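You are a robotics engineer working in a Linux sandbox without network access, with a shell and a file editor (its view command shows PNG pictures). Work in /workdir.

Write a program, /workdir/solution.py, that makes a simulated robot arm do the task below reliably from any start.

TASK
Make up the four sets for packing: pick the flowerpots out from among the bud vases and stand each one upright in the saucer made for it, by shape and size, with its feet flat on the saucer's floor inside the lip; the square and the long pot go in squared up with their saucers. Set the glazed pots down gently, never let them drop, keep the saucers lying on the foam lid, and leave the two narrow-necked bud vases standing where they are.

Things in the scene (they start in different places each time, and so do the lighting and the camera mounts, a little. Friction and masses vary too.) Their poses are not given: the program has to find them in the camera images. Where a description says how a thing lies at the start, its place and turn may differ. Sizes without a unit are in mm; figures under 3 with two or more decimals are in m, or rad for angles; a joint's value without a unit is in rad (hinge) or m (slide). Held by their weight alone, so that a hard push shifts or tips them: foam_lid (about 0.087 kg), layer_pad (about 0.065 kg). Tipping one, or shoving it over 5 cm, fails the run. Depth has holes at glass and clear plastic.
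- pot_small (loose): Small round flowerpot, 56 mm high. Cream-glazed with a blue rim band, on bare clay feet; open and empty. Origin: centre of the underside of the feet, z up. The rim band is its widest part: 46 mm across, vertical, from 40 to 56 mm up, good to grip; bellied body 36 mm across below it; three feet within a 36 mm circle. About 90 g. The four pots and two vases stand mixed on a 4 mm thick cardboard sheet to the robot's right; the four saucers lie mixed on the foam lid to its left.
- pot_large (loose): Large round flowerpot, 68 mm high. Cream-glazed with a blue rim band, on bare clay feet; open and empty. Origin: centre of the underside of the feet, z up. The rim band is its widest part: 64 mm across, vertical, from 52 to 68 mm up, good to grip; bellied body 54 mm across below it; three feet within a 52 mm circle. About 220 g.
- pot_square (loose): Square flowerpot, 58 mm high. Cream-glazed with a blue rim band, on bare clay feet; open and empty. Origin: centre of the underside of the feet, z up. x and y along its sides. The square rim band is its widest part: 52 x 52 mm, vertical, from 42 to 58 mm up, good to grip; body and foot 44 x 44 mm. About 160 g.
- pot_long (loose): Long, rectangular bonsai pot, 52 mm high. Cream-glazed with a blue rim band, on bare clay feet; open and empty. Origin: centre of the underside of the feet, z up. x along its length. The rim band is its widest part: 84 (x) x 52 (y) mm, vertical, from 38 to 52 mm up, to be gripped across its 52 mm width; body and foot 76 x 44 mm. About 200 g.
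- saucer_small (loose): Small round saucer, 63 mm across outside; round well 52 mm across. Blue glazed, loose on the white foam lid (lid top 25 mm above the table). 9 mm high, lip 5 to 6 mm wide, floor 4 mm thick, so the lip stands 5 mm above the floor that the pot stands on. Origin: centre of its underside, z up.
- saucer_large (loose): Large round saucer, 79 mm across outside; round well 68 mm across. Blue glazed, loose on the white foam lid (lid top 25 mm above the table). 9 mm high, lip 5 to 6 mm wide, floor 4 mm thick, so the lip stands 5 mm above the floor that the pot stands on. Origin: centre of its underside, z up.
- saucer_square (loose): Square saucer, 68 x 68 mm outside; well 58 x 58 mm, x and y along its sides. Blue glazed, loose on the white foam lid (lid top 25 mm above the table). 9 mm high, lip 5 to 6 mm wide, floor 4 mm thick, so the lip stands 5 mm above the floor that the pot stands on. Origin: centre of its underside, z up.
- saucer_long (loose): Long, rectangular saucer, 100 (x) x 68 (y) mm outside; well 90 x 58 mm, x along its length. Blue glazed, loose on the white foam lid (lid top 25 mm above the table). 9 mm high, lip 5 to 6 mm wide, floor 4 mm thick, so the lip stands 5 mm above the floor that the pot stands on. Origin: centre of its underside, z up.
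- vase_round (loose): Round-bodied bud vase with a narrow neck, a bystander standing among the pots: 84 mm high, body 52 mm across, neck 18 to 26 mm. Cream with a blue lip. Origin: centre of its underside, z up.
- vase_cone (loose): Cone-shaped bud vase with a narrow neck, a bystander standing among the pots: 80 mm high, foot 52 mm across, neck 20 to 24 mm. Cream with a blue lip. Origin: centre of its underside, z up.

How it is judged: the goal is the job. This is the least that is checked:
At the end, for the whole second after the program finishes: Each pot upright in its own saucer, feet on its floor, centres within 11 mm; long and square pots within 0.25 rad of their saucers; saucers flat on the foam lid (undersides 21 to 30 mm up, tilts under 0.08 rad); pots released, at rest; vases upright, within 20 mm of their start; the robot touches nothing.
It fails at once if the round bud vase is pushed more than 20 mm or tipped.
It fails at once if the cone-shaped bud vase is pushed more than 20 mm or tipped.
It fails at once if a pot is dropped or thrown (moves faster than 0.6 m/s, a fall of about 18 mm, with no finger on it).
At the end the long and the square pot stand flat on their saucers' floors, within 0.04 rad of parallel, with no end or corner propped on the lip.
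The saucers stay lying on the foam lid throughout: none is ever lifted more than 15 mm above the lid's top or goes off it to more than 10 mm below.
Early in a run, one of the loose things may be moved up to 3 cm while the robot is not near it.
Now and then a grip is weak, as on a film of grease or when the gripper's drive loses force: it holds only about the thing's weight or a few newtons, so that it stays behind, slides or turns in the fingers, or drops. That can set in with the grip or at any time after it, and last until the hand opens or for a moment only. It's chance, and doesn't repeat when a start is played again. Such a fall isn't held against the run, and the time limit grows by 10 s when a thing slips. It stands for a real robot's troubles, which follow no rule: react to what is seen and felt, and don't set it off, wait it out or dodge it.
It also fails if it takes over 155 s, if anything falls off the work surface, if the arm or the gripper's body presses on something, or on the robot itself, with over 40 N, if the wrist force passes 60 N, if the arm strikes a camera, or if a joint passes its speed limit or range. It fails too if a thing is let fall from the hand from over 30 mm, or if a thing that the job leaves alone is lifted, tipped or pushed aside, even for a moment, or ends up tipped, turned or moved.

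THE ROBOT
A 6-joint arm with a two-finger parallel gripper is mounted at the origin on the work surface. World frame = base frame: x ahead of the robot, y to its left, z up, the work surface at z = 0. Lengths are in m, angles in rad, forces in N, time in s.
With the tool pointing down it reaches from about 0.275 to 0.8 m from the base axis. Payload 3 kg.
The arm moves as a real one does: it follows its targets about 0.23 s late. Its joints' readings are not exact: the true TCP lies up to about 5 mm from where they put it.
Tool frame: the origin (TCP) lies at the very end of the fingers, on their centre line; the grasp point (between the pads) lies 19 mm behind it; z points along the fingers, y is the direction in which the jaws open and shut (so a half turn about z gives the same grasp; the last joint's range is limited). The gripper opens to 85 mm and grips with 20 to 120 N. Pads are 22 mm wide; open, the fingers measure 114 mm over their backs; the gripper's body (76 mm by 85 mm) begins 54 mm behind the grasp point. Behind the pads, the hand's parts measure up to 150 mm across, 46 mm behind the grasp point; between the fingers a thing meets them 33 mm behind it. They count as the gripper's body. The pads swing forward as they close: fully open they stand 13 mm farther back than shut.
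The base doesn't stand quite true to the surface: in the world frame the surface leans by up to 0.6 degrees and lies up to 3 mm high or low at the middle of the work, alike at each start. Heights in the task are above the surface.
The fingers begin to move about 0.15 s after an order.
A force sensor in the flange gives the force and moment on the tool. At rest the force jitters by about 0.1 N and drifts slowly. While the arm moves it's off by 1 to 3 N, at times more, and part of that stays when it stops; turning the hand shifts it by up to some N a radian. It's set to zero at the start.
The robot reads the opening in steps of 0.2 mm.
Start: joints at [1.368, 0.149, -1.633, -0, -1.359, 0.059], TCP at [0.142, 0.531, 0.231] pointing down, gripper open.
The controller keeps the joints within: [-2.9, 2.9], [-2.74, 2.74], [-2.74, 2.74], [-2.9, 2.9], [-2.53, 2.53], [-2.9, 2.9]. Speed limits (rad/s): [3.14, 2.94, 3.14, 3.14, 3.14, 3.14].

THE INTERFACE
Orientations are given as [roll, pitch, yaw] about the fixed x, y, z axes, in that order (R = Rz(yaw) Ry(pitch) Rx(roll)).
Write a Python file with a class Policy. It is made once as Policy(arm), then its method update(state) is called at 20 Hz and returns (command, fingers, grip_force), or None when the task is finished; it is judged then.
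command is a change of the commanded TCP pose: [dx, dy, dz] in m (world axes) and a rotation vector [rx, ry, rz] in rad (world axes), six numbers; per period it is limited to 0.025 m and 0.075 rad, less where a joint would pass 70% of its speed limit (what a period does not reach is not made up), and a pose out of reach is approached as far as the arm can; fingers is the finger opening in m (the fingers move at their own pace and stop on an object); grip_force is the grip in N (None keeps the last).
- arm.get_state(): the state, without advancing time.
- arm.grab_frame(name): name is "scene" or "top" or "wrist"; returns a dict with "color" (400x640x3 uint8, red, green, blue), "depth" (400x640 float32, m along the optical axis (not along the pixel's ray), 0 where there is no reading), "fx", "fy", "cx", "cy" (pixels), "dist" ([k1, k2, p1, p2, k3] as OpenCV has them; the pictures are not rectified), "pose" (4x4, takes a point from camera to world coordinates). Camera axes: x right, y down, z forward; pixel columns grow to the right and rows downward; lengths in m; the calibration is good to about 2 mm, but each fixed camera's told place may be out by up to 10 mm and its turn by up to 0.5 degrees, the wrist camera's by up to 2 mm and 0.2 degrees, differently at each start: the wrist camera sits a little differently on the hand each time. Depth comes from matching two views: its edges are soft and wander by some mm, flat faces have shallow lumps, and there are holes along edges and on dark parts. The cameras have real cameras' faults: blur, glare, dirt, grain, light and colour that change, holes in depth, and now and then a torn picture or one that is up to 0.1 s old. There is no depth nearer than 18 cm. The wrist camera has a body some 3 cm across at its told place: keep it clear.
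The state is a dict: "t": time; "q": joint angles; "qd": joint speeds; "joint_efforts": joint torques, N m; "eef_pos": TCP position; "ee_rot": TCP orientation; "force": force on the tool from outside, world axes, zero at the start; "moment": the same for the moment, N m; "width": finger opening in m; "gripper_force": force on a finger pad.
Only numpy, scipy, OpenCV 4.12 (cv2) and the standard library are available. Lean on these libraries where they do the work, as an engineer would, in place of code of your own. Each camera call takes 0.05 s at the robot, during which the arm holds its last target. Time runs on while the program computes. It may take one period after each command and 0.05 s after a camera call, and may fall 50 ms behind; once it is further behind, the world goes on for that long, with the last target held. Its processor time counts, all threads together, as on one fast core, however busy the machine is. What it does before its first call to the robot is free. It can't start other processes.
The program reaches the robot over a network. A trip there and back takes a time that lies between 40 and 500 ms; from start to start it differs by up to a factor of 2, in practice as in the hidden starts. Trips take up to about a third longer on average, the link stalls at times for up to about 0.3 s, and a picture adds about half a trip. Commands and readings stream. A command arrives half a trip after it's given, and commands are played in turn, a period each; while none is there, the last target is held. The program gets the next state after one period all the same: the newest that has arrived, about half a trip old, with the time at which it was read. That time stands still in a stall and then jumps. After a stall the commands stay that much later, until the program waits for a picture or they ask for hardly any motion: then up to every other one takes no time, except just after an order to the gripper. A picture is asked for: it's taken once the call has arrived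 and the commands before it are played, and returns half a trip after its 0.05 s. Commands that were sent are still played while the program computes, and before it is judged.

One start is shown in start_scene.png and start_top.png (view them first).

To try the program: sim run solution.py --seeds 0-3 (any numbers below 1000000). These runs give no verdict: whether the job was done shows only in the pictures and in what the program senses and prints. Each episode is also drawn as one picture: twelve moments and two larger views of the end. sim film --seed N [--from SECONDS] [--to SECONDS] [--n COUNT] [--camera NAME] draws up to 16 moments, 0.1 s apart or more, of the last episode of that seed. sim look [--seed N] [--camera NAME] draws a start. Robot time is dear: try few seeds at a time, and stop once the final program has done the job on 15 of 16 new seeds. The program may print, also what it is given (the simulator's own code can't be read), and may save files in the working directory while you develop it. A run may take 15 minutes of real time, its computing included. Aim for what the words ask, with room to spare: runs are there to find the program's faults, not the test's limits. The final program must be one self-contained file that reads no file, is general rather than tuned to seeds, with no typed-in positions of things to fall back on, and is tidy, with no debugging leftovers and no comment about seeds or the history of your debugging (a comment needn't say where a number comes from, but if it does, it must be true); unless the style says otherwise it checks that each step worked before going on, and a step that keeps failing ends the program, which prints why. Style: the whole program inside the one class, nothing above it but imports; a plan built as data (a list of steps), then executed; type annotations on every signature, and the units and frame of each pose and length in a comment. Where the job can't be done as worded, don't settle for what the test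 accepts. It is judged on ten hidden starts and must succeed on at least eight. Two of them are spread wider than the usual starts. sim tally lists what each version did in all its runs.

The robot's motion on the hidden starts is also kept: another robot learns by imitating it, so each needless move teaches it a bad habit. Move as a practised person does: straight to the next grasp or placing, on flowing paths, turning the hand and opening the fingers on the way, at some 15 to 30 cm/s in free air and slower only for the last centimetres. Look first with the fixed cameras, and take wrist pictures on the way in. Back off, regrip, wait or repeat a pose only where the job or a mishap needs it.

View /workdir/start_scene.png

View /workdir/start_top.png

```bash
cd /workdir; ls -la; sim --help; sim run --help; sim look --help; sim film --help; nproc; python3 -c "import numpy, scipy, cv2; print(numpy.__version__, scipy.__version__, cv2.__version__)"; python3 -c "import matplotlib"
```

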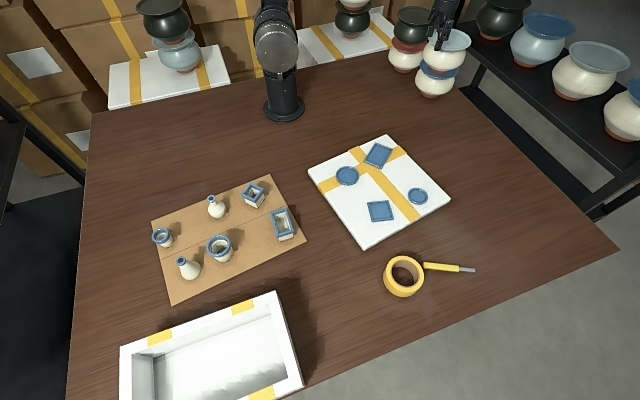

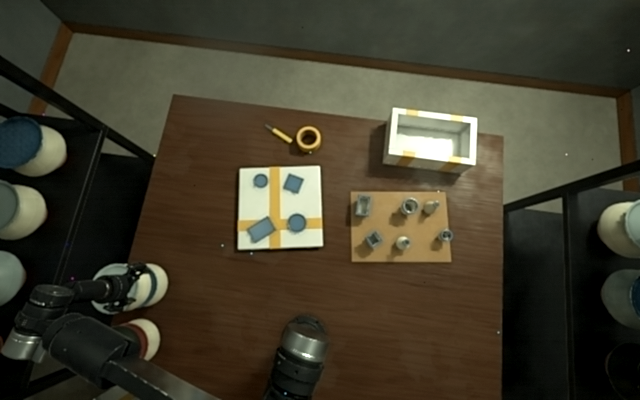

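```text
total 592
drwxr-xr-x  3 agent agent   4096 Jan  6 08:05 .
drwxr-xr-x 23 root  root    4096 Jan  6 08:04 ..
drwxr-xr-x  2 agent agent   4096 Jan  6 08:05 pics
-rw-r--r--  1 agent agent 302564 Jan  1  1970 start_scene.png
-rw-r--r--  1 agent agent 289712 Jan  1  1970 start_top.png
usage: sim [-h] {run,look,film,tally} ...

positional arguments:
  {run,look,film,tally}

options:
  -h, --help            show this help message and exit
usage: sim run [-h] [--seeds SEEDS] [--film] program

positional arguments:
  program

options:
  -h, --help     show this help message and exit
  --seeds SEEDS
  --film
usage: sim look [-h] [--seed SEED] [--camera CAMERA]

options:
  -h, --help       show this help message and exit
  --seed SEED
  --camera CAMERA
usage: sim film [-h] [--seed SEED] [--from START] [--to STOP] [--n N]
                [--camera CAMERA]

options:
  -h, --help       show this help message and exit
  --seed SEED
  --from START
  --to STOP
  --n N
  --camera CAMERA
4
2.3.5 1.16.1 4.12.0
Traceback (most recent call last):
  File "<string>", line 1, in <module>
    import matplotlib
ModuleNotFoundError: No module named 'matplotlib'
```

```bash
mkdir -p /workdir/dev && cd /workdir && cat > dev/p0.py <<'E'
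import numpy as np, pickle, time
class Policy:
    def __init__(s, arm):
        s.arm=arm; s.n=0
    def update(s, st):
        print(st)
        out={}
        for n in ['scene','top','wrist']:
            f=s.arm.grab_frame(n); out[n]=f
            print(n,{k:v for k,v in f.items() if k not in('color','depth')}, s.arm.get_state()['t'])
        out['st']=s.arm.get_state()
        pickle.dump(out,open('/workdir/dev/p0_%d.pkl'%(time.time()%100000),'wb'))
        return None
E
sim run dev/p0.py --seeds 0; ls dev pics
```

```text
seed 0: ran (1.77 s)
  peaks (forces smoothed over 0.04 s; joint_speed as a share of its limit): {'wrist_N': 0.02, 'joint_speed': 0.0}
  printed:
    {'t': 0.0, 'q': array([ 1.36789311e+00,  1.49599929e-01, -1.63352643e+00,  8.41707440e-05,
           -1.35949919e+00,  5.88756445e-02]), 'qd': array([ 8.03348908e-04, -3.66380027e-04, -1.85628739e-03, -5.58754669e-04,
            3.28742163e-05, -1.07701669e-04]), 'joint_efforts': array([-1.80423990e-02, -2.50879424e+01,  2.53715958e+01, -7.60716439e-01,
           -1.79098025e-02,  2.40711305e-02]), 'eef_pos': array([0.14226297, 0.53103432, 0.23076186]), 'ee_rot': array([-3.14157129e+00,  1.03595084e-03,  1.30899978e+00]), 'force': array([0., 0., 0.]), 'moment': array([-5.76904774e-05, -8.11723448e-04,  4.91019955e-04]), 'gripper_force': 0.0, 'width': 0.085436}
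    scene {'fx': 290.55555555555554, 'fy': 290.55555555555554, 'cx': 319.77777777777777, 'cy': 199.77777777777777, 'dist': array([0., 0., 0., 0., 0.]), 'pose': array([[ 3.84831558e-01,  7.69455786e-01, -5.09747452e-01,
             9.55153993e-01],
           [ 9.22986745e-01, -3.21042146e-01,  2.12196628e-01,
            -2.15607286e-01],
           [-3.74493283e-04, -5.52150100e-01, -8.33744641e-01,
             8.08681601e-01],
           [ 0.00000000e+00,  0.00000000e+00,  0.00000000e+00,
             1.00000000e+00]])} 0.1167
    top {'fx': 291.4111111111111, 'fy': 291.23333333333335, 'cx': 320.6222222222222, 'cy': 203.5888888888889, 'dist': array([0., 0., 0., 0., 0.]), 'pose': array([[ 0.01975033, -0.97934555,  0.20122681,  0.26615188],
           [-0.99975736, -0.02130878, -0.0055814 , -0.01117284],
           [ 0.00975402, -0.20106775, -0.97952877,  1.1810955 ],
           [ 0.        ,  0.        ,  0.        ,  1.        ]])} 0.2667
    wrist {'fx': 392.45, 'fy': 391.91, 'cx': 322.52, 'cy': 198.12, 'dist': array([-0.05535,  0.06262, -0.00044,  0.0016 , -0.02135]), 'pose': array([[ 9.66031801e-01, -2.46955792e-01, -7.61275028e-02,
             1.61992025e-01],
           [-2.58423150e-01, -9.23377793e-01, -2.83885410e-01,
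             6.02719863e-01],
           [-1.87299413e-04,  2.93915443e-01, -9.55831406e-01,
             3.74546182e-01],
           [ 0.00000000e+00,  0.00000000e+00,  0.00000000e+00,
             1.00000000e+00]])} 0.4417
1 run
dev:
p0.py
p0_22722.pkl

pics:
```

```bash
cd /workdir && cat > dev/v0.py <<'E'
import pickle,glob,numpy as np,cv2
d=pickle.load(open(glob.glob('dev/p0_*.pkl')[0],'rb'))
def cloud(f):
    h,w=f['depth'].shape
    u,v=np.meshgrid(np.arange(w),np.arange(h))
    K=np.array([[f['fx'],0,f['cx']],[0,f['fy'],f['cy']],[0,0,1]])
    p=cv2.undistortPoints(np.stack([u,v],-1).reshape(-1,1,2).astype(np.float32),K,f['dist']).reshape(h,w,2)
    P=np.dstack([p,np.ones((h,w))])*f['depth'][...,None]
    return P@f['pose'][:3,:3].T+f['pose'][:3,3]
rows=[]
for n,(x0,y0,x1,y1) in dict(scene=(140,110,470,320),top=(220,140,470,299)).items():
    f=d[n];P=cloud(f)
    z=cv2.applyColorMap(np.clip((P[...,2]+.02)/.12*255,0,255).astype(np.uint8),cv2.COLORMAP_TURBO); z[f['depth']==0]=0
    rows.append(np.hstack([cv2.resize(i[y0:y1,x0:x1],(990,630),interpolation=cv2.INTER_NEAREST) for i in (f['color'][...,::-1],z)]))
cv2.imwrite('dev/a.png',np.vstack(rows))
f=d['wrist'];P=cloud(f);z=cv2.applyColorMap(np.clip((P[...,2]+.02)/.22*255,0,255).astype(np.uint8),cv2.COLORMAP_TURBO); z[f['depth']==0]=0
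cv2.imwrite('dev/b.png',np.hstack([f['color'][...,::-1],z]))
from scipy.spatial.transform import Rotation as R
T=np.eye(4);T[:3,:3]=R.from_euler('xyz',d['st']['ee_rot']).as_matrix();T[:3,3]=d['st']['eef_pos']
print(np.linalg.inv(T)@f['pose'])
E
python3 dev/v0.py
```

View /workdir/dev/a.png

View /workdir/dev/b.png

```text
[[ 4.16228182e-04 -9.56143516e-01 -2.92898282e-01  7.42061936e-02]
 [ 9.99999900e-01  4.46118839e-04 -3.52528350e-05  5.08948769e-04]
 [ 1.64374211e-04 -2.92898238e-01  9.56143606e-01 -1.43870984e-01]
 [ 0.00000000e+00  0.00000000e+00  0.00000000e+00  1.00000000e+00]]
```

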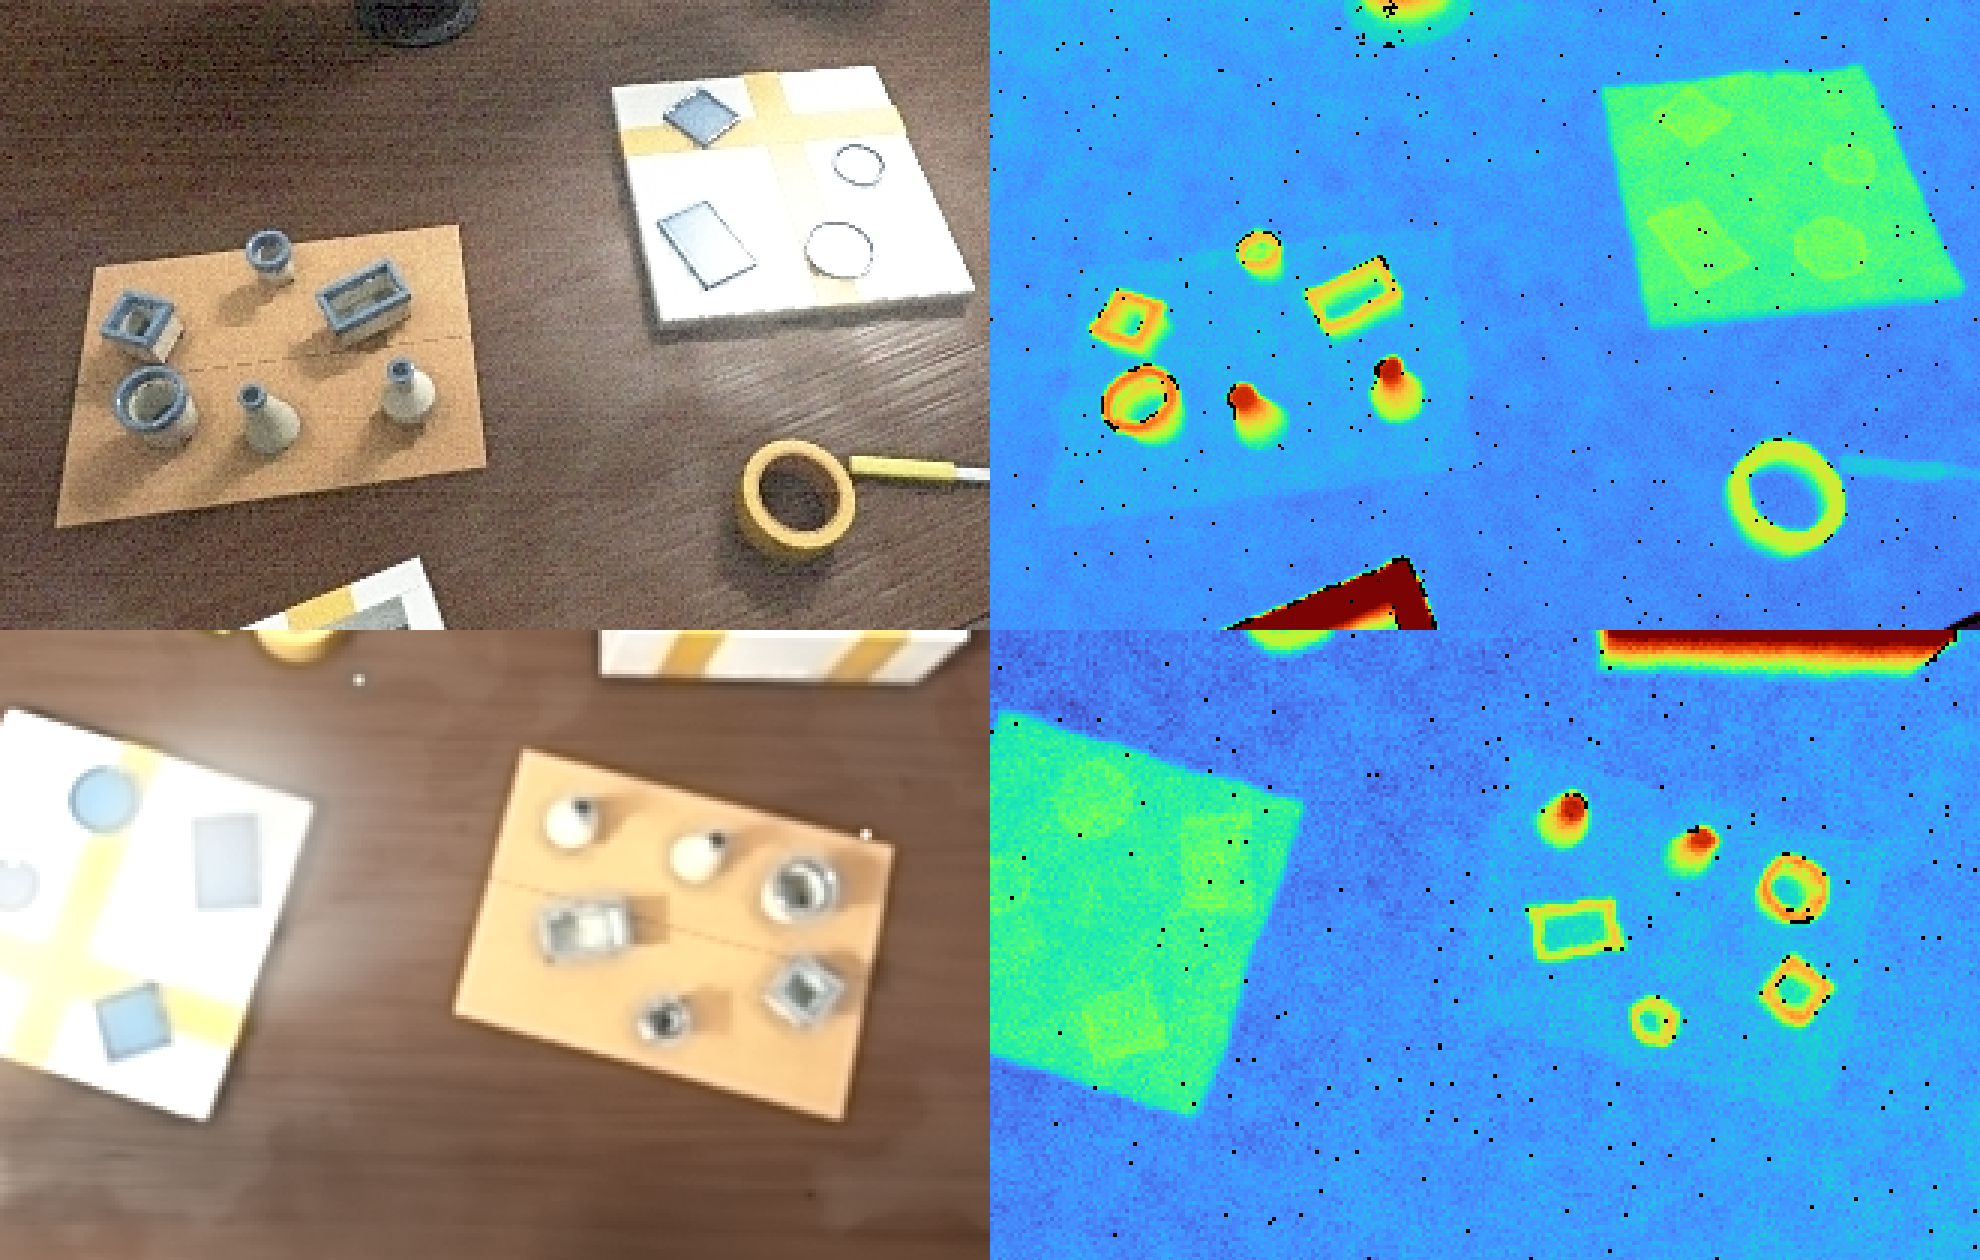

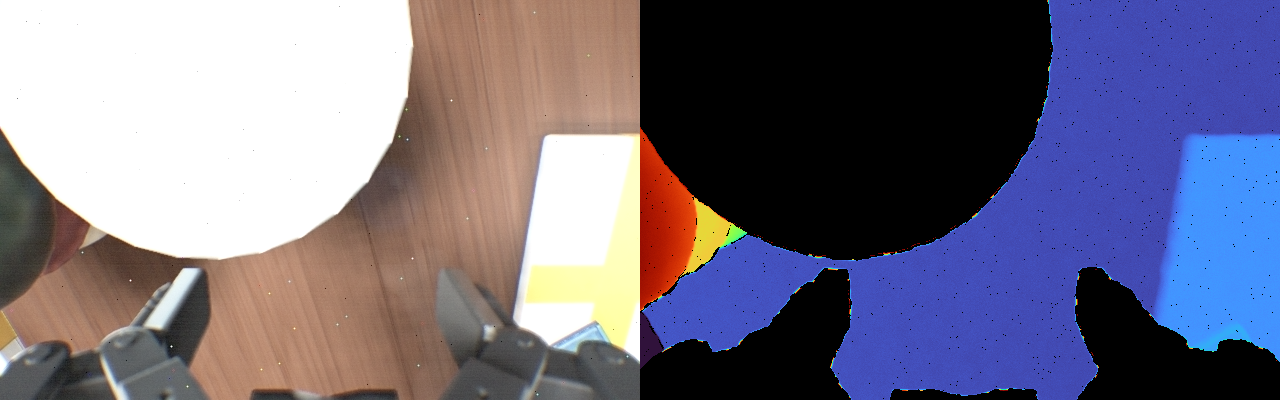

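```bash
cd /workdir && cat > dev/u.py <<'E'
import pickle,glob,numpy as np,cv2
def cloud(f):
    h,w=f['depth'].shape
    u,v=np.meshgrid(np.arange(w),np.arange(h))
    K=np.array([[f['fx'],0,f['cx']],[0,f['fy'],f['cy']],[0,0,1]])
    p=cv2.undistortPoints(np.stack([u,v],-1).reshape(-1,1,2).astype(np.float32),K,f['dist']).reshape(h,w,2)
    P=np.dstack([p,np.ones((h,w))])*f['depth'][...,None]
    return P@f['pose'][:3,:3].T+f['pose'][:3,3]
def zimg(f,lo=-.01,hi=.1):
    P=cloud(f);z=cv2.applyColorMap(np.clip((P[...,2]-lo)/(hi-lo)*255,0,255).astype(np.uint8),cv2.COLORMAP_TURBO); z[f['depth']==0]=0
    return z
E
cat > dev/v1.py <<'E'
from u import *
d=pickle.load(open(glob.glob('dev/p0_*.pkl')[0],'rb'))
rows=[]
for n in ['top','scene']:
    f=d[n];P=cloud(f).reshape(-1,3);ok=f['depth'].ravel()>0
    P=P[ok]
    H=np.full((300,400),-1.)
    i=((1.0-P[:,0])/.004).astype(int);j=((0.8-P[:,1])/.004).astype(int);m=(i>=0)&(i<300)&(j>=0)&(j<400)
    np.maximum.at(H,(i[m],j[m]),P[m,2])
    z=cv2.applyColorMap(np.clip((H+.02)/.28*255,0,255).astype(np.uint8),cv2.COLORMAP_TURBO);z[H==-1]=0
    z=cv2.resize(z,None,fx=2.4,fy=2.4,interpolation=0)
    for x in np.arange(-.1,1,.1): cv2.putText(z,'%.1f'%x,(0,int((1-x)*600)),0,.4,(255,255,255));cv2.line(z,(0,int((1-x)*600)),(960,int((1-x)*600)),(128,128,128))
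    for y in np.arange(-.7,.8,.1): cv2.putText(z,'%.1f'%y,(int((.8-y)*600),10),0,.4,(255,255,255));cv2.line(z,(int((.8-y)*600),0),(int((.8-y)*600),720),(128,128,128))
    rows.append(z)
cv2.imwrite('dev/a.png',np.hstack(rows))
E
python3 dev/v1.py; sim look --seed 1 --camera top; sim look --seed 2;  ls pics
```

View /workdir/dev/a.png

```text
picture: /workdir/pics/look_1.png
picture: /workdir/pics/look_2.png
look_1.png
look_2.png
```

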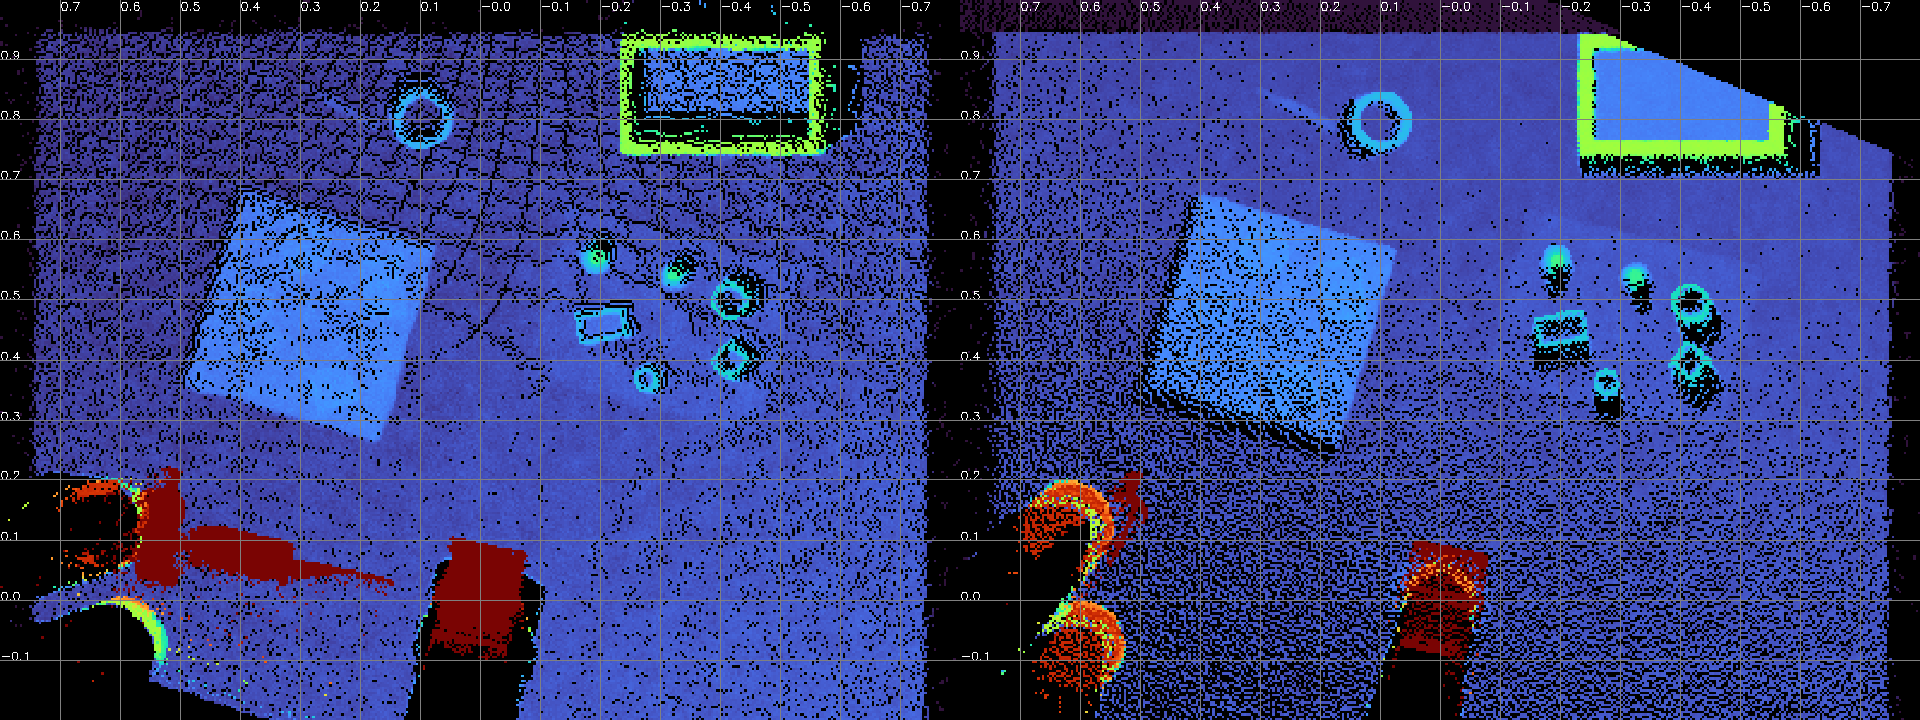

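View /workdir/pics/look_1.png

View /workdir/pics/look_2.png

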